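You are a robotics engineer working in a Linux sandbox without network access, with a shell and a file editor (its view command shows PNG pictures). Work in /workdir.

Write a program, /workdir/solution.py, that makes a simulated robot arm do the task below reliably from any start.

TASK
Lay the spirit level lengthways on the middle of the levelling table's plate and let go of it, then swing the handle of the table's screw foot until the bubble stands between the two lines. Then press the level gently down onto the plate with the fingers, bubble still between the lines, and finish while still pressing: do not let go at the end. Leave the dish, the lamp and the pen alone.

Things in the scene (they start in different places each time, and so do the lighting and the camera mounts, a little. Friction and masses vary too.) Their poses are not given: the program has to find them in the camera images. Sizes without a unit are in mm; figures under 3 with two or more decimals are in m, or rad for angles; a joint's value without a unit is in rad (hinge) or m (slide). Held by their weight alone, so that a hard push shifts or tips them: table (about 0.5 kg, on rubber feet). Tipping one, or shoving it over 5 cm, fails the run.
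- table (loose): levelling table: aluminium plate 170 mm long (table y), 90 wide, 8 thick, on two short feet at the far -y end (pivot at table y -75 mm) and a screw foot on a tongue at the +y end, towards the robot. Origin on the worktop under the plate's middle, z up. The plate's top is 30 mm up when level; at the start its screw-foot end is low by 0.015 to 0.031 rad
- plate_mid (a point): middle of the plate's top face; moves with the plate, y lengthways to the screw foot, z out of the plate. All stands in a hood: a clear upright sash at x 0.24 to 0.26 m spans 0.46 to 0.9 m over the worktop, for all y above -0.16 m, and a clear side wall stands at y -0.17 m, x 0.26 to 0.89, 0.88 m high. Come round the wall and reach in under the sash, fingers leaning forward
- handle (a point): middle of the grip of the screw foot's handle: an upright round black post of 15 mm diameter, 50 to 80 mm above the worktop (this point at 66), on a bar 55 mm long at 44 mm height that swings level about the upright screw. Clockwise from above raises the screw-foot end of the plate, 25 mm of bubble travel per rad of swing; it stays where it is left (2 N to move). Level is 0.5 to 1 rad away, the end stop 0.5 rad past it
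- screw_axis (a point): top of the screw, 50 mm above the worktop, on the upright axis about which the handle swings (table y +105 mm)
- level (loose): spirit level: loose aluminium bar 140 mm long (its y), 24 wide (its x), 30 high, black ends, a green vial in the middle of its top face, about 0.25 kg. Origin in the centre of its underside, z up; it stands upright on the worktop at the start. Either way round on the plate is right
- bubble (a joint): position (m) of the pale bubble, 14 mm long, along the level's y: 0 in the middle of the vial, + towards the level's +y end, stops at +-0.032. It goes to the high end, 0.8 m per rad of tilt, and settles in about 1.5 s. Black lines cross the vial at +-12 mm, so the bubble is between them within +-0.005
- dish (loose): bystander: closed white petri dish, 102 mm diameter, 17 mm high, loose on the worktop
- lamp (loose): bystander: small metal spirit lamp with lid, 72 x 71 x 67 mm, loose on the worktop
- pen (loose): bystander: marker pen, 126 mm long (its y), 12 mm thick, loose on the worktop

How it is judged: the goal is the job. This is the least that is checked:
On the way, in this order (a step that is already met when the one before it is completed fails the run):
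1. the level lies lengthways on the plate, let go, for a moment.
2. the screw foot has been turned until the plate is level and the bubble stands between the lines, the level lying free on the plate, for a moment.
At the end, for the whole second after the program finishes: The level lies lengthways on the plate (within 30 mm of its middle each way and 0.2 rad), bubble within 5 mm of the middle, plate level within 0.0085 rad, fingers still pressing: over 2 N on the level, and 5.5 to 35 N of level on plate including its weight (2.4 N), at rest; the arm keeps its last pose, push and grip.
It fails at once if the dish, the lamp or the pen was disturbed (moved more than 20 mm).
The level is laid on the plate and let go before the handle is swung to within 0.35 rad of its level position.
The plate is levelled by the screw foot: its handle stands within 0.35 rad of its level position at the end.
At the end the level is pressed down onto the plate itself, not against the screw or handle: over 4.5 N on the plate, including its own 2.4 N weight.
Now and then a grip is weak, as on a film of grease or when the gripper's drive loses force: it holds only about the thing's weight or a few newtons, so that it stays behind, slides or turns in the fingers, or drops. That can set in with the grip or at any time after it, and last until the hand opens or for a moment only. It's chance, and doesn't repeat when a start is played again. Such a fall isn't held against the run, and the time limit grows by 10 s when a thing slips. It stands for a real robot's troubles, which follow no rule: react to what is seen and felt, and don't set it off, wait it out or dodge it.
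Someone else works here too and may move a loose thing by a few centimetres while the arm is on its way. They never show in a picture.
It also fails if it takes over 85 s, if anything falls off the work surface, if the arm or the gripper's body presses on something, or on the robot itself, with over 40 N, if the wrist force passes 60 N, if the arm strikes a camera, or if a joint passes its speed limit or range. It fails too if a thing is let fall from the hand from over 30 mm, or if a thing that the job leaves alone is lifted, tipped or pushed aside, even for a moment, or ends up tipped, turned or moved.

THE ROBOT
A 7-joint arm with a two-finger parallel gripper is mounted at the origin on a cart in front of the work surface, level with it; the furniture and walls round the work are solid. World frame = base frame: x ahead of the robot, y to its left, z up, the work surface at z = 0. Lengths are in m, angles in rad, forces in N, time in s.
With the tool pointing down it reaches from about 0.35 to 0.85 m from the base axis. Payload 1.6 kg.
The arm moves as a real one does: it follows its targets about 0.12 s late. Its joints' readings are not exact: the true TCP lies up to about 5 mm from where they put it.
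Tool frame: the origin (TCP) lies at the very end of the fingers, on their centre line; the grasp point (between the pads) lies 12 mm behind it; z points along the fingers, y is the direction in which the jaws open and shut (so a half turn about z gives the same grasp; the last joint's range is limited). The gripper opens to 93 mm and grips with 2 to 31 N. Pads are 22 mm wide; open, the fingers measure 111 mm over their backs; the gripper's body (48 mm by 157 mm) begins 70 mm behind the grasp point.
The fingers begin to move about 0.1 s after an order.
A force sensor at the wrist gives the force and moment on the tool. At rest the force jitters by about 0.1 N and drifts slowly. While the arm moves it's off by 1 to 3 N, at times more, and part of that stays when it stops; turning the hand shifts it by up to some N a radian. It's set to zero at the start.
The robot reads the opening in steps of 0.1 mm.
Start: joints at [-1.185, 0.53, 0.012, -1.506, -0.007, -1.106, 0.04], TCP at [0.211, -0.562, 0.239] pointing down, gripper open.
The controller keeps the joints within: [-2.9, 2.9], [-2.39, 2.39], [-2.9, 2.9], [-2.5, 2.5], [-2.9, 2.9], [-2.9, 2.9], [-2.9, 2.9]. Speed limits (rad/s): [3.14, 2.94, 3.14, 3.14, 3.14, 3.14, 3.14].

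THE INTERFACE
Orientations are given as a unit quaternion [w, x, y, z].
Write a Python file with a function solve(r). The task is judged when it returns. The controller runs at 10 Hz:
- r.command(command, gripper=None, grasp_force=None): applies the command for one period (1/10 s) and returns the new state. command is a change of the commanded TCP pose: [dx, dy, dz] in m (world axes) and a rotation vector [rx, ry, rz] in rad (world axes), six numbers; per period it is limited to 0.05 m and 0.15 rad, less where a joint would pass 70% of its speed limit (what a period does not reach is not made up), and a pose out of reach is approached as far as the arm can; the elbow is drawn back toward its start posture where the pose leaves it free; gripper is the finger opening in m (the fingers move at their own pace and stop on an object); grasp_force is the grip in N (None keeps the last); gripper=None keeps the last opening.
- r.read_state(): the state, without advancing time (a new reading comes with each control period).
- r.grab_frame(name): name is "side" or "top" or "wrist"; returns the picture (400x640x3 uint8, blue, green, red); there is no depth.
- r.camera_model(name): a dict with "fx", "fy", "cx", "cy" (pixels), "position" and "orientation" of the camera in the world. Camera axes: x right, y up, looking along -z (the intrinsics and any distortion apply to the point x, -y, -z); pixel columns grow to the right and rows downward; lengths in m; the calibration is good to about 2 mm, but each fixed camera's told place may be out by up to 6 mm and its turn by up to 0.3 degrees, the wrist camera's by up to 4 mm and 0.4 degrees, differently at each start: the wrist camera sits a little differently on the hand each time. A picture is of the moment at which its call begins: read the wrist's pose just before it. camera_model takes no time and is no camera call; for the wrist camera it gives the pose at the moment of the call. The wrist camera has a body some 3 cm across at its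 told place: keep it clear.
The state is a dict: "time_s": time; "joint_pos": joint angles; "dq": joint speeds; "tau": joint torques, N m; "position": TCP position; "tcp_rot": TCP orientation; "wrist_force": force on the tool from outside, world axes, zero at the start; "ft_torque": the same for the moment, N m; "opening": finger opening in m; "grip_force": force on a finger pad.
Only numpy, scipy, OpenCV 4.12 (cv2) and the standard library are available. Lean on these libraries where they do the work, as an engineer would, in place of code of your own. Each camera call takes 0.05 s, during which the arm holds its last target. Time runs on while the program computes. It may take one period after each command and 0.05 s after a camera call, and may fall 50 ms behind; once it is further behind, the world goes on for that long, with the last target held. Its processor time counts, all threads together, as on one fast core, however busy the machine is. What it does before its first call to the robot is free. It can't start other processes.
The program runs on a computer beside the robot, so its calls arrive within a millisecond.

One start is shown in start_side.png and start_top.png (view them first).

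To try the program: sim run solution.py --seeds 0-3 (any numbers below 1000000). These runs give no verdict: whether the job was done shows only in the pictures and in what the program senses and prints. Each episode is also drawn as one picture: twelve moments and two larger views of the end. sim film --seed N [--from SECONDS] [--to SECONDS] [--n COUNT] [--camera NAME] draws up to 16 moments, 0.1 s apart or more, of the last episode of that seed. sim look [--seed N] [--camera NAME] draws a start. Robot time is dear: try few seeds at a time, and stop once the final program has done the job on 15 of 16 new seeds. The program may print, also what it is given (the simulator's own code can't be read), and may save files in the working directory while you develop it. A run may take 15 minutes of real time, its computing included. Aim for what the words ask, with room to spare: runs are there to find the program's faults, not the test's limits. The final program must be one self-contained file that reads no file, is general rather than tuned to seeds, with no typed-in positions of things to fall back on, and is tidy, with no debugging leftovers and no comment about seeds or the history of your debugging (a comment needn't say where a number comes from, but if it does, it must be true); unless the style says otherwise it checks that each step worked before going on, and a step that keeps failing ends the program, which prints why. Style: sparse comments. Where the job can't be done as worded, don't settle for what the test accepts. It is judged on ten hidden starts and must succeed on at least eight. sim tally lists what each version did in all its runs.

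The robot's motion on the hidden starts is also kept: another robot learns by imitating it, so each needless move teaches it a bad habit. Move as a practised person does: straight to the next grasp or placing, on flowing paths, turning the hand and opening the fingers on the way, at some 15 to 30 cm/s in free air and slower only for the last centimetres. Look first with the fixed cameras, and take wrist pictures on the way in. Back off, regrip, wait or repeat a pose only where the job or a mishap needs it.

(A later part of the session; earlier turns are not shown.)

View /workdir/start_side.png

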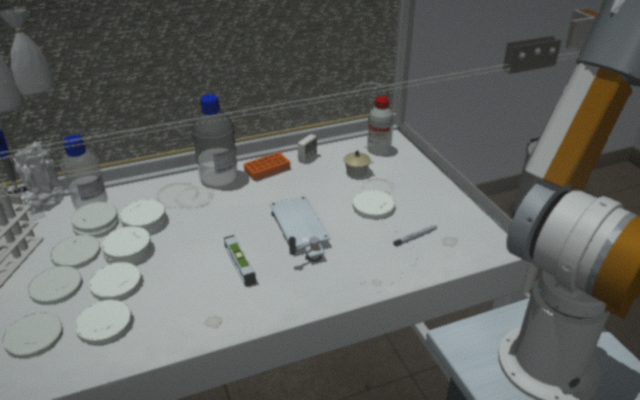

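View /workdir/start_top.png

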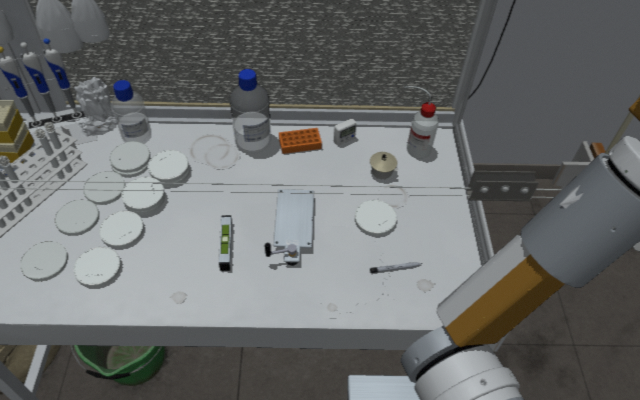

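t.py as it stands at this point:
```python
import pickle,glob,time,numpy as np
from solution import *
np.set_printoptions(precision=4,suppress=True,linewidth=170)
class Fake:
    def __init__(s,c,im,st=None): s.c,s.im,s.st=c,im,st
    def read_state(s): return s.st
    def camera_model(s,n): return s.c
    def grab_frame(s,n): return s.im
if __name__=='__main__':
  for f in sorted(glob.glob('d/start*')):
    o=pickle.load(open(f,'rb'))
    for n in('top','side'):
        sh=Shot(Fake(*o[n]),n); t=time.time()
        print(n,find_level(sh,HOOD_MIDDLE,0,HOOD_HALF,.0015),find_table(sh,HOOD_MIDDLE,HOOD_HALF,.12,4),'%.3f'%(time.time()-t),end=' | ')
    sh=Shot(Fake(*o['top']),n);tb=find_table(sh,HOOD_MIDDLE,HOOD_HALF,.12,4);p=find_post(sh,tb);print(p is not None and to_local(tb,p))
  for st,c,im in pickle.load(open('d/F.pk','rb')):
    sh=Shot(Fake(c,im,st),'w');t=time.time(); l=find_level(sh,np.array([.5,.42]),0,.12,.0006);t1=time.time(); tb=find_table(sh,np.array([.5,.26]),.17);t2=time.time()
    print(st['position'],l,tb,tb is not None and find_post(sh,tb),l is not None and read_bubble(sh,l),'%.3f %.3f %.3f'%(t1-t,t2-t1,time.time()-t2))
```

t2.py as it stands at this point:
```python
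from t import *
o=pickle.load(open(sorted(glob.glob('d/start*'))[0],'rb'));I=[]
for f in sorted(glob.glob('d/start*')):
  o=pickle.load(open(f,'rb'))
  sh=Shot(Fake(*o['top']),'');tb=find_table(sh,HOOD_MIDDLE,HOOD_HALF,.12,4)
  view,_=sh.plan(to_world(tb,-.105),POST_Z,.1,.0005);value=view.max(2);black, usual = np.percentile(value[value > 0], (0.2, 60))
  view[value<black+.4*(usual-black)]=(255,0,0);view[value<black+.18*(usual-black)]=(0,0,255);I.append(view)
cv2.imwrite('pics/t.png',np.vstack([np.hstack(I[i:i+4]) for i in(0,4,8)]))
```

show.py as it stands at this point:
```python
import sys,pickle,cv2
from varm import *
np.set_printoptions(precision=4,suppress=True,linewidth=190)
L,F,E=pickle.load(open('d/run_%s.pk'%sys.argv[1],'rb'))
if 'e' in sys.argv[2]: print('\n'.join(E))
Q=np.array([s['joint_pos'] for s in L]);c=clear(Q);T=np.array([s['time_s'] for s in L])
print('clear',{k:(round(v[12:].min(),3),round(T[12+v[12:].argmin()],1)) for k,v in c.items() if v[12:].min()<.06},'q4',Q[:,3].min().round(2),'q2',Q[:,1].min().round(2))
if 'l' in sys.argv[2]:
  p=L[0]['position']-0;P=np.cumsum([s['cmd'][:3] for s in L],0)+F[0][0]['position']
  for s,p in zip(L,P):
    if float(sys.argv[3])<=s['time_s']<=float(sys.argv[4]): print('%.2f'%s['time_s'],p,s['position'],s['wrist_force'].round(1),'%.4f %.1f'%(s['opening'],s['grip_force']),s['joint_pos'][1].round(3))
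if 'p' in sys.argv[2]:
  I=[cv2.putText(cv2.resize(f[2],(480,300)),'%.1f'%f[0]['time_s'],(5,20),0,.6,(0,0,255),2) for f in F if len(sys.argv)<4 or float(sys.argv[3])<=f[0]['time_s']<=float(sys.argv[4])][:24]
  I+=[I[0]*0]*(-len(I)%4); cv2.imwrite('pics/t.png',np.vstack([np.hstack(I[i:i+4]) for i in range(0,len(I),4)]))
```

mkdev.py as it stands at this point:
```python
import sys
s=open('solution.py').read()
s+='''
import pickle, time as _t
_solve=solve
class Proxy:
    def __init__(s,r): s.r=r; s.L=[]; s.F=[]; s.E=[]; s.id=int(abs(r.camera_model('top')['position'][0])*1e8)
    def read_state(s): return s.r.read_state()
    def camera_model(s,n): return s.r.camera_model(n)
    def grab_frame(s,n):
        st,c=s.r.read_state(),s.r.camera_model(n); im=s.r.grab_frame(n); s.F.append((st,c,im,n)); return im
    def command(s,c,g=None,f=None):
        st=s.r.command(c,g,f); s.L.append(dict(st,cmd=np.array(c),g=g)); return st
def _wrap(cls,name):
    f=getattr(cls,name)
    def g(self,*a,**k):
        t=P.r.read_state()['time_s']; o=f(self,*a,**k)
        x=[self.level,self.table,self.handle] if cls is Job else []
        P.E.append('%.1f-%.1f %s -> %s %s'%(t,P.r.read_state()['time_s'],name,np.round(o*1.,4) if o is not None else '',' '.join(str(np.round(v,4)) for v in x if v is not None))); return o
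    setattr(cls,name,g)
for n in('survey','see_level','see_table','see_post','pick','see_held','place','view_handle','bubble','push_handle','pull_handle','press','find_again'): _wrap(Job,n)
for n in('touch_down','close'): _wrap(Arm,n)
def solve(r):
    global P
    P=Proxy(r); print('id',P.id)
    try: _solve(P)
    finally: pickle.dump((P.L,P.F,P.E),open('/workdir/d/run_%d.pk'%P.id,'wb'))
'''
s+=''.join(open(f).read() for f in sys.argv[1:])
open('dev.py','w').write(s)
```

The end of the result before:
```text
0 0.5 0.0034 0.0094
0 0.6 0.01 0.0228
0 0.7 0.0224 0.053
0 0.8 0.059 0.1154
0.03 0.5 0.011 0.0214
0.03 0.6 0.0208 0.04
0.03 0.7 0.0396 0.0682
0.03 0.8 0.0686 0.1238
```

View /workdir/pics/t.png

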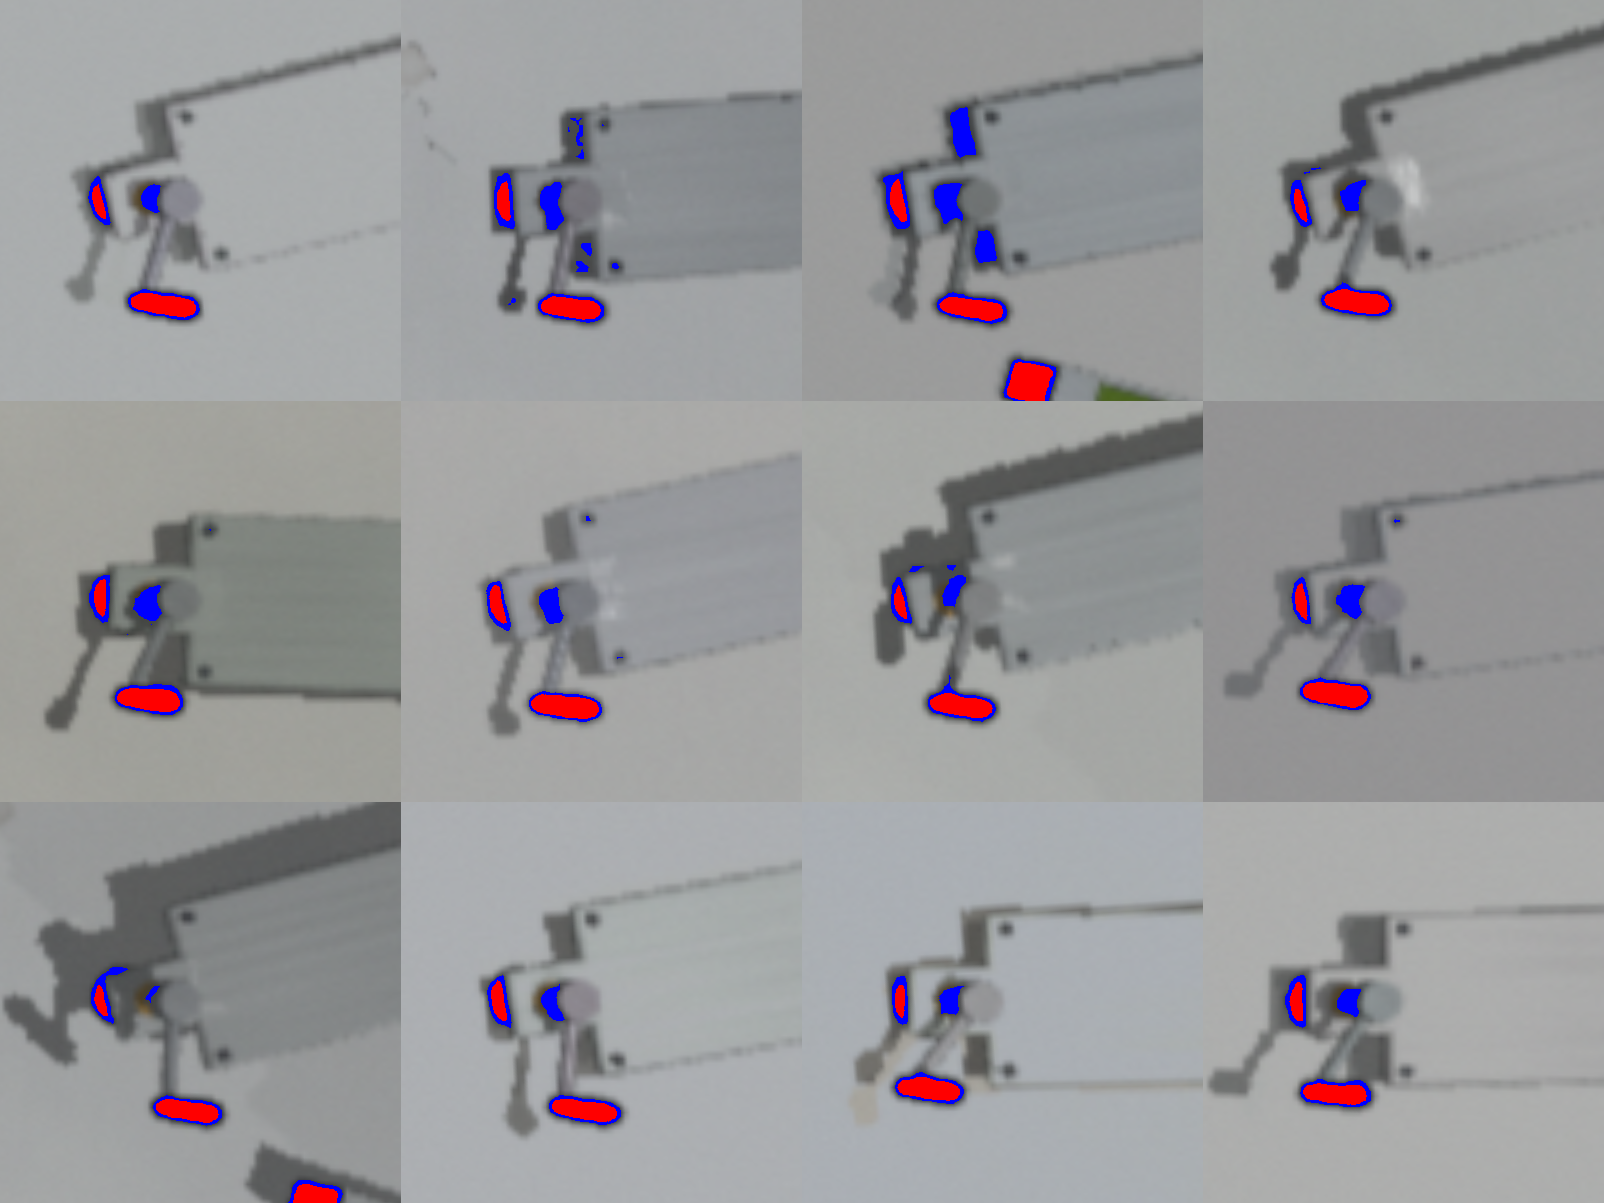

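```bash
cd /workdir; cat > solution.py <<'E'
"""Lay the spirit level on the levelling table, level the plate, press the level down.

Things are (x, y, yaw), yaw pointing away from the robot; hand poses are (x, y, z, yaw, lean).
"""
from itertools import combinations, product

import cv2
import numpy as np
from scipy.interpolate import BSpline
from scipy.ndimage import median_filter
from scipy.spatial.transform import Rotation

cv2.setNumThreads(1)

DT = 0.1
LEAN = 0.8
POSE_SCALE = np.array([1, 1, 1, 0.27, 0.27])  # turns count as the distance they move the wrist
SHOULDER, WRIST_TO_TCP, MIN_REACH = np.array([0, 0, 0.277]), 0.30, 0.355
# Spline points round the wall: the elbow folds back and comes down on the left, below the sash.
ROUTE = [(0.095, -0.356, 0.303, -0.819, 0.357), (0.158, -0.078, 0.381, -0.539, 0.608),
         (0.212, 0.170, 0.360, -0.310, 0.883), (0.273, 0.326, 0.195, -0.096, 0.970)]
HOOD_MIDDLE, HOOD_HALF = np.array([0.57, 0.25]), 0.33

LEVEL_SIZE, LEVEL_HEIGHT, VIAL_LENGTH, LINE_OFFSET = np.array([0.140, 0.024]), 0.030, 0.083, 0.012
PLATE_SIZE, PLATE_TOP, PLATE_LOW, PLATE_SLOPE = np.array([0.170, 0.090]), 0.030, 0.0283, 0.023
PLATE_DOTS = np.array([0.077 + 0.037j, 0.077 - 0.037j, -0.077 + 0.037j, -0.077 - 0.037j])
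SCREW_BACK, BAR, POST_Z, POST_TOP, POST_RADIUS = 0.105, 0.055, 0.066, 0.080, 0.0075
BUBBLE_PER_RAD = 0.025
BODY_MIDDLE, BODY_HALF = np.array([0, 0, -0.142]), np.array([0.024, 0.088, 0.06])
PAD_HALF, GRASP_Z, TIP_GAP, GRIP = 0.011, 0.016, 0.006, 16.0
PRESS_BACK, PRESS_FORCE = 0.049, 10.0


class Failure(Exception):
    """The job cannot go on."""


class Mishap(Exception):
    """A step went wrong and may be tried again."""


def heading(yaw):
    return np.array([np.cos(yaw), np.sin(yaw)])


def to_world(thing, ahead, left=0.0):
    return thing[:2] + ahead * heading(thing[2]) + left * heading(thing[2] + np.pi / 2)


def to_local(thing, point):
    d = point[:2] - thing[:2]
    return np.array([d @ heading(thing[2]), d @ heading(thing[2] + np.pi / 2)])


def box_distance(point, half):
    return np.linalg.norm(np.maximum(abs(point) - half, 0))


def hand_rotation(pose):
    return Rotation.from_euler("ZYX", [pose[3], -pose[4], np.pi])


def offset(pose, ahead=0.0, up=0.0):
    return pose + np.r_[ahead * heading(pose[3]), up, 0, 0]


def at_height(pose, z):
    return np.r_[pose[:2], z, pose[3:]]


def reachable_yaw(xy, z, yaw):
    """Turn the hand to the right until the elbow need not fold to its limit."""
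    while yaw > -0.7:
        wrist = np.r_[xy, z] - hand_rotation([0, 0, 0, yaw, LEAN]).apply([0, 0, WRIST_TO_TCP])
        if np.linalg.norm(wrist - SHOULDER) > MIN_REACH:
            break
        yaw -= 0.02
    return yaw


class Shot:
    def __init__(self, robot, name):
        self.state = robot.read_state()
        cam = robot.camera_model(name)
        self.image = robot.grab_frame(name)
        self.eye = np.asarray(cam["position"])
        rot = Rotation.from_quat(cam["orientation"], scalar_first=True).as_matrix()
        lens = np.array([[cam["fx"], 0, cam["cx"]], [0, cam["fy"], cam["cy"]], [0, 0, 1]])
        self.matrix = lens @ np.diag([1, -1, -1]) @ rot.T

    def plan(self, centre, z, half, res, yaw=0.0):
        """View of the plane at height z, columns along yaw, and its pixel-to-world map."""
        nx, ny = np.round(np.broadcast_to(half, 2) / res).astype(int)
        axes = res * np.c_[heading(yaw), heading(yaw + np.pi / 2)]
        corner = centre[:2] - axes @ (nx, ny)
        plane = np.c_[np.r_[axes, [[0, 0]]], np.r_[corner, z] - self.eye]
        view = cv2.warpPerspective(self.image, self.matrix @ plane, (2 * nx + 1, 2 * ny + 1),
                                   flags=cv2.INTER_LINEAR | cv2.WARP_INVERSE_MAP)
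        return view, lambda pixels: corner + np.asarray(pixels) @ axes.T


def vial_mask(view):
    b, g, r = cv2.split(view.astype(np.float32))
    return ((g - b > 0.2 * g + 4) & (g > 1.05 * r) & (r - b > 0.42 * (g - b))).astype(np.uint8)


def find_level(shot, near, base, half, res, held=False):
    """Pose of the level standing at height base. A held one is measured from the vial's far end."""
    view, world = shot.plan(near, base + LEVEL_HEIGHT, half, res)
    mask = cv2.morphologyEx(vial_mask(view), cv2.MORPH_OPEN, np.ones((int(0.002 / res) | 1,) * 2, np.uint8))
    mask = cv2.morphologyEx(mask, cv2.MORPH_CLOSE, np.ones((int(0.026 / res) | 1,) * 2, np.uint8),
                            borderType=cv2.BORDER_REPLICATE)
    contours, _ = cv2.findContours(mask, cv2.RETR_EXTERNAL, cv2.CHAIN_APPROX_SIMPLE)
    for contour in sorted(contours, key=cv2.contourArea, reverse=True):
        box = world(cv2.boxPoints(cv2.minAreaRect(contour)))
        short, long = sorted((box[1] - box[0], box[2] - box[1]), key=np.linalg.norm)
        length = np.linalg.norm(long)
        if (0.04 if held else 0.074) < length < 0.098 and 0.011 < np.linalg.norm(short) < 0.025:
            axis = long / np.copysign(length, long[0])
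            hidden = VIAL_LENGTH - length if held else 0.0
            return np.r_[box.mean(0) - axis * hidden / 2, np.arctan2(axis[1], axis[0])]
    return None


def find_dots(shot, near, half, contrast):
    """Small dark spots at the plate's height, as complex numbers, and their contrast."""
    view, world = shot.plan(near, PLATE_TOP - 0.001, half, 0.001)
    grey = cv2.GaussianBlur(cv2.cvtColor(view, cv2.COLOR_BGR2GRAY).astype(np.float32), (0, 0), 1.3)
    dip = 1 - (grey + 3) / (cv2.blur(grey, (13, 13)) + 3)
    peaks = (dip == cv2.dilate(dip, np.ones((7, 7), np.uint8))) & (dip > 0.6 * contrast) & (grey > 3)
    pixels = np.argwhere(peaks[8:-8, 8:-8])[:, ::-1] + 8
    ring = np.round(6 * heading(np.arange(16) * np.pi / 8)).astype(int)
    around = grey[pixels[:, 1:] + ring[1], pixels[:, :1] + ring[0]]
    strength = 1 - grey[pixels[:, 1], pixels[:, 0]] / (np.sort(around)[:, 4] + 1)
    best = [i for i in np.argsort(-strength)[:30] if strength[i] > contrast]
    return world(pixels[best]) @ (1, 1j), strength[best]


def find_table(shot, near, half, need, contrast=0.3, within=np.inf):
    """Pose of the plate from at least `need` of the dark screws in its corners."""
    dots, strength = find_dots(shot, near, half, contrast)
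    best, best_score = None, 0.0
    for a, b in combinations(PLATE_DOTS, 2):
        turn = (dots[None] - dots[:, None]) / (b - a)
        for i, j in np.argwhere((abs(abs(turn) - 1) < 0.05) & (abs(np.angle(turn)) < 0.7)):
            gaps = abs((dots[i] + (PLATE_DOTS - a) * turn[i, j])[:, None] - dots)
            seen = gaps.min(1) < 0.005
            match = gaps.argmin(1)[seen]
            score = np.minimum(strength[match], 0.4).sum() - 20 * gaps.min(1)[seen].sum()
            if seen.sum() >= need and score > best_score:
                model, found = PLATE_DOTS[seen], dots[match]
                yaw = np.angle(np.vdot(model - model.mean(), found - found.mean()))
                middle = found.mean() - model.mean() * np.exp(1j * yaw)
                if abs(middle - complex(*near[:2])) < within:
                    best, best_score = np.array([middle.real, middle.imag, yaw]), score
    return best


def find_post(shot, table):
    res, screw = 0.0005, to_world(table, -SCREW_BACK)
    view, world = shot.plan(screw, POST_Z, 0.10, res)
    value = view.max(2)
    if not value.any():
        return None
    black, usual = np.percentile(value[value > 0], (0.2, 60))
    dark = (value < black + 0.2 * (usual - black)).astype(np.uint8)
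    dark = cv2.morphologyEx(dark, cv2.MORPH_OPEN, cv2.getStructuringElement(cv2.MORPH_ELLIPSE, (15, 15)))
    _, _, stats, centres = cv2.connectedComponentsWithStats(dark)
    for area, point in zip(stats[1:, cv2.CC_STAT_AREA] * res ** 2, world(centres[1:])):
        slant = np.linalg.norm(point - shot.eye[:2]) / (shot.eye[2] - POST_Z)
        expected = np.pi * POST_RADIUS ** 2 + 2 * POST_RADIUS * 0.03 * slant
        beside_plate = abs(to_local(table, point)[1]) > 0.025
        if abs(np.linalg.norm(point - screw) - BAR) < 0.008 and 0.55 < area / expected < 1.4 and beside_plate:
            return point
    return None


def read_bubble(shot, level):
    """Distance of the bubble from midway between the lines, positive towards the far end."""
    res = 0.00025
    view, _ = shot.plan(level, PLATE_LOW + LEVEL_HEIGHT, (0.05, 0.003), res, level[2])
    strip = view.mean(0)
    along = (np.arange(len(strip)) - len(strip) // 2) * res
    blue, green = strip[:, 0], strip[:, 1]
    ink = np.clip(1 - green / (median_filter(green, 29) + 1), 0, 0.5)
    middles = along[abs(along) < 0.006]
    lines = sum(np.interp(middles + side * LINE_OFFSET, along, ink) for side in (-1, 1))
    if lines.max() < 0.2:
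        return None
    along -= np.average(middles, weights=np.maximum(lines - 0.8 * lines.max(), 0))
    vial = abs(along) < VIAL_LENGTH / 2 - 0.005
    if vial_mask(strip[None])[0, vial].mean() < 0.4:
        return None
    rise = blue[vial] - np.median(blue[vial])
    pale = (rise > 0.4 * rise.max()).astype(np.uint8)[None]
    # A line may cut the bubble in two.
    pale = cv2.morphologyEx(pale, cv2.MORPH_CLOSE, np.ones((1, 15), np.uint8))
    _, _, stats, centres = cv2.connectedComponentsWithStats(pale)
    for length, centre in zip(stats[1:, cv2.CC_STAT_WIDTH] * res, centres[1:, 0]):
        if rise.max() > 15 and 0.009 < length < 0.018:
            return along[vial][0] + centre * res
    return None


class Arm:
    def __init__(self, robot):
        self.robot = robot
        self.state = robot.read_state()
        self.rotation = Rotation.from_quat(self.state["tcp_rot"], scalar_first=True)
        yaw, pitch, _ = self.rotation.as_euler("ZYX")
        self.pose = np.r_[self.state["position"], yaw, -pitch]
        self.opening = self.grip = None

    @property
    def force(self):
        return np.asarray(self.state["wrist_force"])

    def step(self, pose):
        rotation = hand_rotation(pose)
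        change = np.r_[pose[:3] - self.pose[:3], (rotation * self.rotation.inv()).as_rotvec()]
        self.pose, self.rotation = np.array(pose), rotation
        self.state = self.robot.command(change, self.opening, self.grip)

    def hold(self, ticks=1):
        for _ in range(ticks):
            self.step(self.pose)

    def move(self, points, speed=0.27, end_speed=0.0, looks=(), look=None, watch=None):
        """Follow the spline over points. look() runs at the given distances from the end and may
        return a better goal, which is blended in; watch() runs at every tick and may end the move."""
        points = np.array([self.pose, *points])
        k = min(3, len(points) - 1)
        knots = np.r_[[0] * k, np.linspace(0, 1, len(points) - k + 1), [1] * k]
        path = BSpline(knots, points, k)(np.linspace(0, 1, 300))
        arc = np.r_[0, np.linalg.norm(np.diff(path, axis=0) * POSE_SCALE, axis=1).cumsum()]
        looks = sorted(looks, reverse=True)
        shift, wanted, left, v, calm = np.zeros(5), np.zeros(5), arc[-1], 0.0, self.force
        while True:
            lag = np.linalg.norm((wanted - shift) * POSE_SCALE)
            if left < 0.0003 and lag < 0.0003:
                return
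            # A large correction is finished before the last centimetres are travelled.
            room = max(left - (0.035 if lag > 0.004 else 0.0), 0.0)
            v = min(v + 0.06, speed, max(np.sqrt(end_speed ** 2 + 0.45 * room) - 0.02, 0.015 * (room > 0)))
            left = max(left - v * DT, 0.0)
            if lag > 0:
                shift = shift + (wanted - shift) * min(1.0, np.clip(0.4 * lag, 0.001, 0.012) / lag)
            self.step(np.array([np.interp(arc[-1] - left, arc, column) for column in path.T]) + shift)
            if watch and watch():
                return
            self.check_force(calm)
            if looks and left <= looks[0]:
                looks = [d for d in looks if d < left]
                goal = look()
                if goal is not None:
                    wanted = goal - points[-1]

    def stop(self):
        self.step(np.r_[self.state["position"], self.pose[3:]])

    def check_force(self, calm):
        if np.linalg.norm(self.force - calm) > 15:
            self.stop()
            raise Mishap("the hand ran into something")

    def touch_down(self, threshold, lowest):
        """Creep down until the upward force has grown by threshold; returns the force before contact."""
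        free = [self.force[2]]
        while self.pose[2] > lowest:
            self.step(offset(self.pose, up=-0.001))
            rise = self.force[2] - np.median(free)
            if rise > threshold:
                return np.median(free)
            if rise < 1.0:
                free.append(self.force[2])
        raise Mishap("nothing was felt under the hand")

    def close(self, grip):
        self.opening, self.grip = 0.0, grip
        self.hold(2)
        for _ in range(15):
            before = self.state["opening"]
            self.hold()
            if before - self.state["opening"] < 0.0005:
                break
        return self.state["opening"]

    def release(self, opening):
        clear = min(self.state["opening"] + 0.006, opening - 0.001)
        self.opening = opening
        for _ in range(10):
            self.hold()
            if self.state["opening"] > clear:
                break


class Job:
    def __init__(self, robot):
        self.robot, self.arm = robot, Arm(robot)
        self.level = self.table = None
        self.handle = None  # the post's place in the table's frame
        self.base = 0.0  # height of what the level stands on
        self.camera_bias = 0.0  # how far to the left the wrist camera sees things
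        self.inside = False

    @property
    def post(self):
        return to_world(self.table, *self.handle)

    @property
    def screw(self):
        return to_world(self.table, -SCREW_BACK)

    def run(self):
        self.survey()
        self.attempt("laying the level on the plate", self.lay, self.find_again, 5)
        self.attempt("levelling the plate and pressing", self.level_and_press, self.view_handle, 4)

    def attempt(self, name, step, recover, tries):
        for i in range(tries):
            try:
                if i:
                    recover()
                return step()
            except Mishap as mishap:
                print(f"{name}: {mishap}")
        raise Failure(f"{name} failed {tries} times")

    def survey(self):
        for name in ("top", "side"):
            shot = Shot(self.robot, name)
            if self.level is None:
                self.level = find_level(shot, HOOD_MIDDLE, 0.0, HOOD_HALF, 0.0015)
            if self.table is None:
                self.table = find_table(shot, HOOD_MIDDLE, HOOD_HALF, 4, contrast=0.12)
                self.see_post(shot)
            if self.level is not None and self.table is not None:
                return
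        if self.level is None:
            raise Failure("the fixed cameras do not show the level")

    def see_table(self, shot):
        table = None if self.table is None else find_table(shot, self.table, 0.17, 3, within=0.07)
        if table is None:
            table = find_table(shot, HOOD_MIDDLE, HOOD_HALF, 4)
        if table is None and self.table is not None:
            # Two screws give only a rough pose, enough to notice that the table was moved.
            rough = find_table(shot, self.table, 0.17, 2, contrast=0.35, within=0.06)
            if rough is not None and np.linalg.norm(rough[:2] - self.table[:2]) > 0.008:
                table = rough
        if table is not None:
            self.table = table

    def see_post(self, shot):
        post = None if self.table is None else find_post(shot, self.table)
        if post is not None:
            self.handle = to_local(self.table, post)
        return post is not None

    def see_level(self, shot, half=0.13):
        for base in (PLATE_LOW, 0.0) if self.base else (0.0, PLATE_LOW):
            level = find_level(shot, self.level, base, half, max(0.0006, half / 220))
            if level is not None and self.over_plate(level) == (base > 0):
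                self.level, self.base = level, base
                return True
        return False

    def see_held(self, shot):
        """Where the level's middle is seen from the fingertips: (ahead, left)."""
        tcp = shot.state["position"]
        yaw = Rotation.from_quat(shot.state["tcp_rot"], scalar_first=True).as_euler("ZYX")[0]
        level = find_level(shot, tcp, tcp[2] - GRASP_Z, 0.09, 0.0005, held=True)
        return None if level is None else to_local(np.r_[tcp[:2], yaw], level)

    def over_plate(self, level):
        return self.table is not None and box_distance(to_local(self.table, level), PLATE_SIZE / 2) == 0

    def well_laid(self):
        return (self.base > 0 and abs(to_local(self.table, self.level)).max() < 0.015
                and abs(self.level[2] - self.table[2]) < 0.1)

    def find_again(self):
        arm = self.arm
        if not self.inside:
            raise Failure("the way into the hood is blocked")
        arm.release(0.045)
        xy = to_world(self.level, -0.05)
        view = np.r_[xy, 0.115, reachable_yaw(xy, 0.115, arm.pose[3]), LEAN]
        arm.move([at_height(arm.pose, 0.115), view], 0.2)
        shot = Shot(self.robot, "wrist")
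        self.see_table(shot)
        if not (self.see_level(shot, 0.25) or self.see_level(Shot(self.robot, "top"), 0.25)):
            raise Failure("the level is not to be seen standing upright")

    def lay(self):
        if not self.well_laid():
            self.place(self.pick())
        self.view_handle()
        if not self.well_laid():
            raise Mishap("the level is not on the middle of the plate")

    def grasp_pose(self):
        """The grasp nearest the middle and to the usual lean that keeps the hand off the post."""
        def pose(ahead, lean):
            xy = to_world(self.level, 0.004 + ahead, -self.camera_bias)
            return np.r_[xy, self.base + GRASP_Z, self.level[2], lean]

        def room(grasp):
            top = hand_rotation(grasp).inv().apply(np.r_[self.post, POST_TOP] - grasp[:3])
            return min(box_distance(top - BODY_MIDDLE, BODY_HALF) - POST_RADIUS, 0.008)

        options = product((0, 0.01, -0.01, 0.02, -0.02), (0.75, 0.68, 0.61, 0.54, 0.47))
        grasps = [pose(*option) for option in sorted(options, key=lambda o: abs(o[0]) / 0.012 - o[1] / 0.1)]
        return grasps[0] if self.handle is None else max(grasps, key=room)

    def pick(self):
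        arm = self.arm

        def look():
            shot = Shot(self.robot, "wrist")
            self.see_table(shot)
            if self.handle is None:
                self.see_post(shot)
            self.see_level(shot)
            return self.grasp_pose()

        arm.opening = 0.055
        goal = self.grasp_pose()
        route = [] if self.inside else ROUTE
        try:
            arm.move([*route, offset(goal, -0.04, 0.08), goal], looks=(0.25, 0.17, 0.10, 0.06), look=look)
        finally:
            self.inside = self.inside or np.linalg.norm(arm.pose[:3] - goal[:3]) < 0.2
        if self.table is None:
            raise Mishap("the table has not been seen")
        if abs(arm.close(GRIP) - LEVEL_SIZE[1]) > 0.004:
            raise Mishap("the fingers did not close on the level")
        held = self.see_held(Shot(self.robot, "wrist"))
        if held is None:
            raise Mishap("the level does not show between the fingers")
        self.camera_bias = np.clip(held[1], -0.006, 0.006)
        return held

    def place(self, held):
        arm, start, slack, carried = self.arm, self.arm.pose, 0.003, []
        lean = start[4] + (0.0 if self.base else PLATE_SLOPE)

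        def goal():
            return np.r_[to_world(self.table, *-held), PLATE_LOW + GRASP_Z + slack, self.table[2], lean]

        def landed():
            if arm.state["opening"] < LEVEL_SIZE[1] - 0.006:
                self.level = np.r_[arm.state["position"][:2], arm.pose[3]]
                raise Mishap("the level slipped out of the fingers")
            carried.append(arm.force[2])
            return np.linalg.norm(arm.pose[:2] - goal()[:2]) < 0.012 and carried[-1] - np.median(carried) > 5

        def look():
            nonlocal held, slack
            shot = Shot(self.robot, "wrist")
            self.see_table(shot)
            now = self.see_held(shot)
            if now is None or np.linalg.norm(now - held) > 0.0015:
                held, slack = held if now is None else now, 0.012
            return goal()

        end = goal()
        z = self.carry_height()
        arm.move([at_height(start, z), at_height(end, z), end], 0.22, 0.03,
                 looks=(0.20, 0.13, 0.06), look=look, watch=landed)
        self.level, self.base = self.table.copy(), PLATE_LOW
        if landed():
            arm.stop()
        else:
            arm.touch_down(2.0, PLATE_LOW + GRASP_Z - 0.006)
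        arm.release(0.042)

    def carry_height(self):
        """Height of the spline's corners: low, unless the level must pass over the post."""
        if self.handle is not None:
            way = np.linspace(self.level, self.table, 30)
            if min(box_distance(to_local(p, self.post), LEVEL_SIZE / 2) for p in way) < POST_RADIUS + 0.01:
                return POST_TOP + GRASP_Z + 0.06
        return PLATE_LOW + GRASP_Z + 0.05

    def push_pose(self, post, yaw):
        reach = POST_RADIUS + PAD_HALF * np.cos(LEAN) - 0.0006
        return np.r_[to_world(np.r_[post, yaw], -reach, -self.camera_bias), POST_Z - 0.003, yaw, LEAN]

    def handle_azimuth(self):
        x, y = self.post - self.screw
        return np.arctan2(y, x)

    def view_handle(self):
        """Go to just behind the handle, looking at it, the plate and the level on the way."""
        arm, seen = self.arm, set()

        def goal():
            yaw = np.clip(self.handle_azimuth() - np.pi / 2 - 0.4, -0.25, 0.15)
            yaw = reachable_yaw(self.post - (0.03, 0), POST_Z, yaw)
            return offset(self.push_pose(self.post, yaw), -0.010)

        def look():
            shot = Shot(self.robot, "wrist")
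            self.see_table(shot)
            if self.see_level(shot):
                seen.add("level")
            if self.see_post(shot):
                seen.add("handle")
            return None if self.handle is None else goal()

        def close_when_clear():
            if arm.state["position"][2] > 0.08:
                arm.opening = TIP_GAP

        def rise():
            return at_height(offset(arm.pose, -0.015), 0.12)

        if self.handle is None:
            xy = to_world(self.table, -SCREW_BACK - 0.07)
            arm.move([rise(), np.r_[xy, 0.12, reachable_yaw(xy, 0.12, self.table[2]), LEAN]], watch=close_when_clear)
            look()
        if self.handle is not None:
            end = goal()
            arm.move([rise(), offset(end, -0.025, 0.07), offset(end, -0.02, 0.005), end], 0.22,
                     looks=(0.12, 0.05, 0.02), look=look, watch=close_when_clear)
        for thing in ("level", "handle"):
            if thing not in seen:
                raise Mishap(f"the {thing} cannot be seen")

    def bubble(self):
        for _ in range(3):
            shot = Shot(self.robot, "wrist")
            self.see_level(shot, 0.09)
            position = read_bubble(shot, self.level)
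            if position is not None:
                return position
            self.arm.hold()
        raise Mishap("the bubble cannot be seen")

    def settled_bubble(self):
        position = self.bubble()
        for _ in range(10):
            self.arm.hold(3)
            before, position = position, self.bubble()
            if abs(position - before) < 0.0005:
                break
        return position

    def swing(self, angle, ahead, calm):
        """Take the post clockwise about the screw, giving way to forces along the bar."""
        arm, start, first_yaw = self.arm, self.handle_azimuth(), self.arm.pose[3]
        last_yaw = min(first_yaw, max(start - angle - np.pi / 2, first_yaw - 0.3 * abs(angle), -0.25))
        radius, give = np.linalg.norm(self.post - self.screw), 0.0
        for u in np.sin(np.linspace(0, np.pi / 2, int(abs(angle) / 0.055) + 4)[1:]):
            along = heading(start - angle * u)
            give = np.clip(give + np.clip(0.00015 * (arm.force - calm)[:2] @ along, -0.0005, 0.0005), -0.004, 0.004)
            post = self.screw + (radius + give) * along
            arm.step(offset(self.push_pose(post, first_yaw + (last_yaw - first_yaw) * u), ahead))
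            arm.check_force(calm)
        self.handle = to_local(self.table, post)

    def push_handle(self, angle):
        arm, calm = self.arm, self.arm.force
        arm.move([self.push_pose(self.post, arm.pose[3])], 0.05, 0.05)
        self.swing(angle, 0.001, calm)
        arm.hold()
        arm.move([offset(arm.pose, -0.006)])

    def pull_handle(self, angle):
        arm, calm, depth = self.arm, self.arm.force, 0.019
        arm.release(0.032)
        arm.move([offset(self.push_pose(self.post, arm.pose[3]), depth)], 0.08)
        if arm.close(5.0) < POST_RADIUS:
            raise Mishap("the fingers did not close on the handle")
        self.swing(angle, depth, calm)
        arm.release(0.028)
        arm.move([offset(arm.pose, -depth - 0.008)], 0.08)
        arm.opening, arm.grip = TIP_GAP, GRIP

    def level_and_press(self):
        position = self.bubble()
        for _ in range(4):
            if abs(position) < 0.0025:
                return self.press()
            (self.push_handle if position > 0 else self.pull_handle)(position / BUBBLE_PER_RAD)
            before, position = position, self.settled_bubble()
            if abs(before) > 0.006 and abs(position - before) < 0.25 * abs(before):
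                raise Mishap("the handle did not follow the fingers")
        raise Mishap("the bubble does not come to the middle")

    def press(self):
        arm = self.arm
        top = PLATE_TOP + LEVEL_HEIGHT + PAD_HALF * np.sin(LEAN)

        def goal():
            xy = to_world(self.level, -PRESS_BACK + PAD_HALF * np.cos(LEAN), -self.camera_bias)
            return np.r_[xy, top + 0.006, self.level[2], LEAN]

        def look():
            self.see_level(Shot(self.robot, "wrist"))
            return goal()

        end = goal()
        arm.move([offset(arm.pose, -0.008, 0.05), offset(end, -0.015, 0.04), end], 0.18, 0.03,
                 looks=(0.05,), look=look)
        zero = arm.touch_down(2.5, top - 0.009)
        steady = 0
        for _ in range(40):
            error = PRESS_FORCE - (arm.force[2] - zero)
            steady = steady + 1 if abs(error) < 2.5 else 0
            if steady >= 6:
                break
            arm.step(offset(arm.pose, up=0.0 if steady else -np.clip(error * 4e-5, -0.0005, 0.0005)))
        else:
            raise Mishap("the pressing force does not settle")
        position = self.bubble()
        if abs(position) > 0.004 or not self.well_laid():
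            raise Mishap("the bubble or the level has left the middle")
        print(f"pressing with {arm.force[2] - zero:.1f} N, bubble {1000 * position:+.1f} mm from the middle")


def solve(r):
    try:
        Job(r).run()
    except Failure as failure:
        print(f"stopped: {failure}")
E
cat > t2.py <<'E'
from t import *
for f in sorted(glob.glob('d/start*')):
  o=pickle.load(open(f,'rb'))
  sh=Shot(Fake(*o['top']),'');tb=find_table(sh,HOOD_MIDDLE,HOOD_HALF,4,.12);p=find_post(sh,tb);print(find_level(sh,HOOD_MIDDLE,0,HOOD_HALF,.0015),tb,p is not None and to_local(tb,p))
L,F,E=pickle.load(open('d/run_27355851.pk','rb'))
tb=np.array([.5135,.2515,-.27]);lv=np.array([.5165,.2505,-.27])
for st,c,im,n in F[1:]:
  sh=Shot(Fake(c,im,st),'');p=find_post(sh,tb)
  print('%.1f'%st['time_s'],find_table(sh,tb,.17,3,within=.07),find_table(sh,tb,.17,2,.35,.06),p is not None and to_local(tb,p),read_bubble(sh,lv),find_level(sh,lv,PLATE_LOW,.09,.0006))
E
python3 t2.py
```

```text
[0.4712 0.4493 0.2985] [ 0.5252  0.264  -0.2406] [-0.1349  0.0464]
[0.4849 0.4361 0.2573] [ 0.4685  0.2485 -0.0832] [-0.1245  0.0523]
[0.5223 0.4226 0.2818] [ 0.5132  0.2868 -0.1913] [-0.13    0.0501]
[0.528 0.442 0.187] [ 0.5152  0.2513 -0.2672] [-0.1408  0.0428]
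[0.4785 0.4585 0.1974] [0.4952 0.2935 0.0324] [-0.1285  0.0498]
[0.4605 0.4474 0.1504] [ 0.5355  0.2502 -0.2251] [-0.1341  0.0472]
[0.5159 0.4283 0.0965] [ 0.4885  0.2552 -0.2409] [-0.1374  0.0458]
[0.502  0.4477 0.2386] [ 0.505   0.2575 -0.1418] [-0.1448  0.0411]
[0.5142 0.4219 0.3367] [ 0.4615  0.2645 -0.2608] [-0.125   0.0506]
[0.477  0.4328 0.0233] [ 0.5207  0.278  -0.1823] [-0.1232  0.0514]
[0.4815 0.4343 0.027 ] [ 0.486   0.286  -0.0181] [-0.1423  0.0426]
[0.531  0.4547 0.    ] [ 0.537   0.255  -0.0258] [-0.1397  0.0447]
4.7 [ 0.5127  0.252  -0.2666] [ 0.5127  0.252  -0.2666] [-0.1417  0.0434] None None
5.0 [ 0.5122  0.2515 -0.2729] [ 0.5122  0.2515 -0.2729] False None None
5.3 None None False None None
5.6 None None False None None
6.8 None None False None None
7.6 None [ 0.5132  0.2493 -0.2674] False None None
7.8 None [ 0.5132  0.2503 -0.2674] False None None
8.3 None [ 0.5357  0.2694 -0.6064] False None None
10.8 [ 0.5132  0.252  -0.268 ] [ 0.5132  0.252  -0.268 ] False 0.023578485387731656 [ 0.5148  0.2502 -0.2695]
11.0 [ 0.5137  0.2518 -0.2694] [ 0.5137  0.2518 -0.2694] False 0.023874701061805052 [ 0.5152  0.2499 -0.2718]
11.2 [ 0.5137  0.2512 -0.2698] [ 0.5137  0.2512 -0.2698] [-0.1407  0.0434] 0.023873755243973872 [ 0.5154  0.2497 -0.2725]
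12.0 [ 0.5125  0.2513 -0.2667] [ 0.5125  0.2513 -0.2667] [-0.1406  0.0434] 0.023852992028206225 [ 0.5154  0.2494 -0.2742]
15.3 [ 0.515   0.2532 -0.2607] [ 0.515   0.2532 -0.2607] [-0.0959  0.0556] 0.0022486448602889453 [ 0.5179  0.2509 -0.2676]
15.7 [ 0.515   0.2532 -0.2607] [ 0.515   0.2532 -0.2607] [-0.0966  0.0558] 0.0014328236116791723 [ 0.518   0.2509 -0.2676]
16.1 [ 0.515   0.2532 -0.2607] [ 0.515   0.2532 -0.2607] [-0.0966  0.0559] 0.0014389487253998745 [ 0.518   0.251  -0.2671]
16.9 [ 0.5149  0.2531 -0.2641] [ 0.5149  0.2531 -0.2641] False 0.0017936166603904624 [ 0.5168  0.2515 -0.2663]
18.8 None [ 0.5152  0.2543 -0.2674] False 0.0019083787181371561 [ 0.5176  0.2515 -0.2643]
```

```bash
cd /workdir; python3 - <<'E'
s=open('solution.py').read()
s=s.replace("""            if rough is not None and np.linalg.norm(rough[:2] - self.table[:2]) > 0.008:
                table = rough
""","""            if rough is not None and abs(rough[2] - self.table[2]) < 0.18:
                table = rough if np.linalg.norm(rough[:2] - self.table[:2]) > 0.008 else None
""")
a=s.index("        self.attempt(\"laying");b=s.index("    def survey")
s=s[:a]+'''        for attempt in range(ATTEMPTS):
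            try:
                if attempt:
                    self.find_again()
                if not self.well_laid():
                    self.place(self.pick())
                self.view_handle()
                self.level_plate()
                return self.press()
            except Mishap as mishap:
                print(f"attempt {attempt + 1}: {mishap}")
        raise Failure(f"{ATTEMPTS} attempts failed")

'''+s[b:]
a=s.index("    def lay(self)");b=s.index("    def grasp_pose")
s=s[:a]+s[b:]
s=s.replace("DT = 0.1\n","DT, ATTEMPTS = 0.1, 6\n")
s=s.replace("""        arm.release(0.045)
""","""        if arm.state["opening"] > TIP_GAP + 0.004 and arm.opening == 0:
            arm.release(0.04)
""")
s=s.replace("""cannot be seen")

    def bubble""","""cannot be seen")
        if not self.well_laid():
            raise Mishap("the level is not on the middle of the plate")

    def bubble""")
s=s.replace("""            self.see_level(shot, 0.09)
""","""            self.see_table(shot)
            self.see_post(shot)
            self.see_level(shot, 0.09)
""")
s=s.replace("def level_and_press","def level_plate").replace("                return self.press()\n            (self","                return\n            (self")
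open('solution.py','w').write(s)
E
sed -i "s/'see_table','see_post',//;s/'see_level',//" mkdev.py
cat > go.sh <<'E'
#!/bin/bash
# usage: go.sh seeds mode [extra]
python3 mkdev.py $3; sim run dev.py --seeds $1 > out.txt
while read -r l; do case "$l" in id\ *) echo "$l"; python3 show.py ${l#id } $2 | sed 's/np.float64//g';; *drawn*|printed:) ;; *) echo "${l/(forces smoothed over 0.04 s; joint_speed as a share of its limit)/}";; esac; done < out.txt
E
chmod +x go.sh; ./go.sh 1-4 e
```

```text
seed 1: ran (18.3 s)
peaks : {'wrist_N': 8.27, 'joint_speed': 0.49}
id 27378228
0.0-0.1 survey ->  [0.4785 0.4585 0.192 ] [0.495  0.2938 0.0364] [-0.1281  0.05  ]
6.3-6.8 close -> 0.024 
6.8-6.8 see_held -> [-0.0044  0.003 ] [0.4843 0.4563 0.1908] [0.5034 0.2881 0.0216] [-0.1281  0.05  ]
0.1-6.8 pick -> [-0.0044  0.003 ] [0.4843 0.4563 0.1908] [0.5034 0.2881 0.0216] [-0.1281  0.05  ]
7.2-7.2 see_held -> [-0.0044  0.0031] [0.4843 0.4563 0.1908] [0.5034 0.2881 0.0216] [-0.1281  0.05  ]
7.5-7.5 see_held -> [-0.0044  0.0031] [0.4843 0.4563 0.1908] [0.5034 0.2881 0.0216] [-0.1281  0.05  ]
8.0-8.0 see_held -> [-0.0043  0.0031] [0.4843 0.4563 0.1908] [0.5034 0.2881 0.0216] [-0.1281  0.05  ]
8.7-9.1 touch_down -> -2.0914 
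6.8-9.2 place ->  [0.5034 0.2881 0.0216] [0.5034 0.2881 0.0216] [-0.1281  0.05  ]
9.2-11.3 view_handle ->  [0.5068 0.2877 0.0179] [0.5048 0.2897 0.0278] [-0.1296  0.0509]
11.3-11.3 bubble -> 0.0179 [0.5066 0.2877 0.0192] [0.5048 0.2897 0.0253] [-0.1298  0.0507]
11.3-13.6 push_handle ->  [0.5066 0.2877 0.0192] [0.5048 0.2897 0.0253] [-0.09    0.0558]
13.6-13.6 bubble -> 0.0004 [0.5093 0.288  0.0217] [0.5063 0.2899 0.0331] [-0.0922  0.0544]
13.9-13.9 bubble -> -0.0004 [0.5093 0.288  0.0208] [0.5063 0.2902 0.0332] [-0.0927  0.0542]
14.2-14.3 bubble -> -0.0003 [0.5094 0.288  0.022 ] [0.5063 0.2904 0.0332] [-0.0927  0.0539]
15.7-16.2 touch_down -> 0.4149 
16.9-17.0 bubble -> 0.0 [0.5064 0.2876 0.0217] [0.5021 0.2872 0.0629] [-0.0927  0.0539]
14.3-17.0 press ->  [0.5064 0.2876 0.0217] [0.5021 0.2872 0.0629] [-0.0927  0.0539]
clear {'wrist': ((0.047), (10.0)), 's_hand': ((0.056), (3.0)), 'body': ((0.046), (1.4)), 's_body': ((0.046), (3.4)), 'cam': ((0.046), (4.0)), 's_fing': ((0.047), (3.0))} q4 -2.45 q2 -2.02
pressing with 7.9 N, bubble +0.0 mm from the middle
seed 2: ran (18.6 s)
peaks : {'wrist_N': 11.34, 'joint_speed': 0.26}; upsets: ['level was moved 19 mm at 4.8 s']
id 28751036
0.0-0.1 survey ->  [0.5159 0.4283 0.0965] [ 0.4885  0.2552 -0.2409] [-0.1376  0.0458]
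6.3-6.8 close -> 0.024 
6.8-6.8 see_held -> [-0.005  -0.0002] [0.5256 0.4182 0.0867] [ 0.4817  0.2542 -0.2579] [-0.1376  0.0458]
0.1-6.8 pick -> [-0.005  -0.0002] [0.5256 0.4182 0.0867] [ 0.4817  0.2542 -0.2579] [-0.1376  0.0458]
7.2-7.2 see_held -> [-0.005  -0.0002] [0.5256 0.4182 0.0867] [ 0.4817  0.2542 -0.2579] [-0.1376  0.0458]
7.6-7.6 see_held -> [-0.005  -0.0002] [0.5256 0.4182 0.0867] [ 0.4817  0.2542 -0.2579] [-0.1376  0.0458]
8.0-8.0 see_held -> [-0.005  -0.0002] [0.5256 0.4182 0.0867] [ 0.4817  0.2542 -0.2579] [-0.1376  0.0458]
8.7-9.1 touch_down -> -2.4835 
6.8-9.2 place ->  [ 0.4817  0.2542 -0.2579] [ 0.4817  0.2542 -0.2579] [-0.1376  0.0458]
9.2-11.6 view_handle ->  [ 0.483   0.2524 -0.2606] [ 0.4827  0.2534 -0.2508] [-0.1362  0.0465]
11.6-11.7 bubble -> 0.0213 [ 0.4832  0.2525 -0.2637] [ 0.4827  0.2539 -0.2536] [-0.136   0.0459]
11.7-14.1 push_handle ->  [ 0.4832  0.2525 -0.2637] [ 0.4827  0.2539 -0.2536] [-0.0905  0.0548]
14.1-14.1 bubble -> 0.0006 [ 0.4853  0.2527 -0.2606] [ 0.4837  0.2541 -0.2533] [-0.0938  0.0532]
14.4-14.4 bubble -> -0.0003 [ 0.4855  0.2527 -0.2593] [ 0.4837  0.2541 -0.2505] [-0.094   0.0534]
14.8-14.8 bubble -> -0.0002 [ 0.4855  0.2527 -0.2591] [ 0.4837  0.2541 -0.2505] [-0.0941  0.0534]
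16.1-16.6 touch_down -> 0.1994 
17.2-17.3 bubble -> 0.0006 [ 0.4857  0.2527 -0.258 ] [ 0.4808  0.2509 -0.2019] [-0.0941  0.0534]
14.8-17.3 press ->  [ 0.4857  0.2527 -0.258 ] [ 0.4808  0.2509 -0.2019] [-0.0941  0.0534]
clear {'s_hand': ((0.056), (3.0)), 'body': ((0.046), (1.4)), 's_body': ((0.046), (3.4)), 'cam': ((0.044), (4.0)), 's_fing': ((0.047), (3.0))} q4 -2.43 q2 -2.01
pressing with 10.6 N, bubble +0.6 mm from the middle
seed 3: ran (34.25 s)
peaks : {'wrist_N': 11.71, 'joint_speed': 0.44}; upsets: ['level was moved 25 mm at 4.3 s']
id 27226005
0.0-0.1 survey ->  [0.4849 0.436  0.2588] [ 0.4685  0.2485 -0.0832] [-0.1244  0.0524]
6.3-6.8 close -> 0.024 
6.8-6.8 see_held -> [-0.0038  0.0005] [0.4742 0.4615 0.2526] [ 0.4705  0.2498 -0.0929] [-0.1244  0.0524]
0.1-6.8 pick -> [-0.0038  0.0005] [0.4742 0.4615 0.2526] [ 0.4705  0.2498 -0.0929] [-0.1244  0.0524]
7.3-7.3 see_held -> [-0.004   0.0004] [0.4742 0.4615 0.2526] [ 0.4705  0.2498 -0.0929] [-0.1244  0.0524]
7.7-7.7 see_held -> [-0.0039  0.0005] [0.4742 0.4615 0.2526] [ 0.4705  0.2498 -0.0929] [-0.1244  0.0524]
8.2-8.2 see_held -> [-0.004   0.0005] [0.4742 0.4615 0.2526] [ 0.4705  0.2498 -0.0929] [-0.1244  0.0524]
8.8-9.2 touch_down -> -2.9438 
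6.8-9.4 place ->  [ 0.4705  0.2498 -0.0929] [ 0.4705  0.2498 -0.0929] [-0.1244  0.0524]
9.4-11.5 view_handle ->  [ 0.475   0.2489 -0.095 ] [ 0.4732  0.2513 -0.0883] [-0.1252  0.0534]
11.5-11.6 bubble -> 0.0152 [ 0.4751  0.2486 -0.0959] [ 0.4732  0.2513 -0.0879] [-0.125   0.0534]
11.6-13.6 push_handle ->  [ 0.4751  0.2486 -0.0959] [ 0.4732  0.2513 -0.0879] [-0.0908  0.0561]
13.6-13.6 bubble -> -0.001 [ 0.4758  0.2481 -0.0918] [ 0.4732  0.2505 -0.0859] [-0.09    0.0539]
13.9-13.9 bubble -> -0.0019 [ 0.4758  0.2481 -0.0892] [ 0.4732  0.2508 -0.0859] [-0.0907  0.0536]
14.2-14.3 bubble -> -0.002 [ 0.476   0.2481 -0.0907] [ 0.4732  0.2508 -0.0886] [-0.0908  0.0534]
15.7-16.2 touch_down -> -0.4478 
16.9-16.9 bubble -> -0.0013 [ 0.4735  0.2489 -0.0922] [ 0.4636  0.1981 -0.3456] [-0.0908  0.0534]
16.9-17.9 find_again ->  [ 0.4857  0.2487 -0.0867] [ 0.4636  0.1981 -0.3456] [-0.0908  0.0534]
19.7-20.1 close -> 0.024 
20.1-20.1 see_held -> [-0.0034  0.0006] [ 0.4718  0.2486 -0.0852] [ 0.4765  0.2221 -0.0939] [-0.0908  0.0534]
17.9-20.1 pick -> [-0.0034  0.0006] [ 0.4718  0.2486 -0.0852] [ 0.4765  0.2221 -0.0939] [-0.0908  0.0534]
20.3-20.3 see_held -> [-0.0034  0.0006] [ 0.4718  0.2486 -0.0852] [ 0.4765  0.2221 -0.0939] [-0.0908  0.0534]
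20.6-20.6 see_held -> [-0.0034  0.0006] [ 0.4718  0.2486 -0.0852] [ 0.4765  0.2221 -0.0939] [-0.0908  0.0534]
21.2-21.8 touch_down -> -2.905 
20.1-21.9 place ->  [ 0.4765  0.2221 -0.0939] [ 0.4765  0.2221 -0.0939] [-0.0908  0.0534]
24.6-25.8 find_again ->  [ 0.4785  0.2223 -0.0849] [0.5041 0.2169 0.4594] [-0.0853  0.0588]
27.8-28.2 close -> 0.024 
28.2-28.2 see_held -> [-0.0042  0.0006] [ 0.4768  0.2216 -0.0932] [ 0.4777  0.1855 -0.2246] [-0.0853  0.0588]
25.8-28.2 pick -> [-0.0042  0.0006] [ 0.4768  0.2216 -0.0932] [ 0.4777  0.1855 -0.2246] [-0.0853  0.0588]
28.4-28.4 see_held -> [-0.0042  0.0006] [ 0.4768  0.2216 -0.0932] [ 0.4777  0.1855 -0.2246] [-0.0853  0.0588]
28.8-28.8 see_held -> [-0.0042  0.0006] [ 0.4768  0.2216 -0.0932] [0.4981 0.1557 0.0066] [-0.0853  0.0588]
clear {'drum': ((0.055), (29.8)), 'fore': ((0.038), (31.8)), 'wrist': ((0.051), (22.6)), 's_hand': ((0.056), (3.0)), 'body': ((0.046), (1.4)), 's_body': ((0.046), (3.4)), 'cam': ((0.046), (4.0)), 's_fing': ((0.047), (3.0))} q4 -2.46 q2 -2.02
attempt 1: the bubble or the level has left the middle
attempt 2: the level is not on the middle of the plate
attempt 3: nothing was felt under the hand
stopped: the level is not to be seen standing upright
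seed 4: ran (22.4 s)
peaks : {'wrist_N': 9.79, 'joint_speed': 0.26}
id 27159221
0.0-0.1 survey ->  [0.4712 0.4493 0.3009] [ 0.525  0.264 -0.24 ] [-0.1347  0.0465]
6.3-6.8 close -> 0.0239 
6.8-6.8 see_held -> [-0.0047  0.0003] [0.4846 0.4527 0.3029] [ 0.5403  0.2652 -0.2616] [-0.1347  0.0465]
0.1-6.8 pick -> [-0.0047  0.0003] [0.4846 0.4527 0.3029] [ 0.5403  0.2652 -0.2616] [-0.1347  0.0465]
7.5-7.5 see_held -> [-0.0079 -0.0002] [0.4846 0.4527 0.3029] [ 0.5403  0.2652 -0.2616] [-0.1347  0.0465]
7.8-7.8 see_held -> [-0.008  -0.0002] [0.4846 0.4527 0.3029] [ 0.5403  0.2652 -0.2616] [-0.1347  0.0465]
8.2-8.2 see_held -> [-0.008  -0.0002] [0.4846 0.4527 0.3029] [ 0.5403  0.2652 -0.2616] [-0.1347  0.0465]
8.9-9.7 touch_down -> -1.9746 
6.8-9.8 place ->  [ 0.5403  0.2652 -0.2616] [ 0.5403  0.2652 -0.2616] [-0.1347  0.0465]
9.8-12.5 view_handle ->  [ 0.5448  0.2649 -0.2606] [ 0.5428  0.2646 -0.248 ] [-0.1365  0.0466]
12.5-12.6 bubble -> 0.0216 [ 0.5452  0.265  -0.2617] [ 0.5428  0.2646 -0.245 ] [-0.1361  0.0474]
12.6-15.1 push_handle ->  [ 0.5452  0.265  -0.2617] [ 0.5428  0.2646 -0.245 ] [-0.0888  0.0559]
15.1-15.1 bubble -> -0.0027 [ 0.5477  0.2643 -0.2552] [ 0.5441  0.2641 -0.245 ] [-0.0862  0.052 ]
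15.4-15.4 bubble -> -0.0034 [ 0.5478  0.2643 -0.2559] [ 0.5436  0.2646 -0.2431] [-0.0862  0.0518]
15.8-15.8 bubble -> -0.0032 [ 0.5479  0.2643 -0.2559] [ 0.5438  0.2643 -0.2421] [-0.0865  0.052 ]
16.6-16.9 close -> 0.0145 
15.8-18.2 pull_handle ->  [ 0.5479  0.2643 -0.2559] [ 0.5438  0.2643 -0.2421] [-0.0933  0.0538]
18.2-18.2 bubble -> -0.0003 [ 0.5477  0.265  -0.2552] [ 0.5441  0.2648 -0.245 ] [-0.093   0.0535]
18.6-18.6 bubble -> -0.0002 [ 0.5478  0.2651 -0.2546] [ 0.5443  0.2653 -0.245 ] [-0.0931  0.0531]
19.9-20.4 touch_down -> 0.0809 
21.1-21.1 bubble -> -0.0001 [ 0.5478  0.2658 -0.2517] [ 0.5443  0.2639 -0.22  ] [-0.0931  0.0531]
18.6-21.1 press ->  [ 0.5478  0.2658 -0.2517] [ 0.5443  0.2639 -0.22  ] [-0.0931  0.0531]
clear {'fore': ((0.033), (10.4)), 'wrist': ((0.047), (5.0)), 's_hand': ((0.056), (3.0)), 'body': ((0.046), (1.4)), 's_body': ((0.046), (3.4)), 'cam': ((0.045), (4.0)), 's_fing': ((0.047), (3.0))} q4 -2.42 q2 -1.94
pressing with 9.5 N, bubble -0.1 mm from the middle
4 run
```

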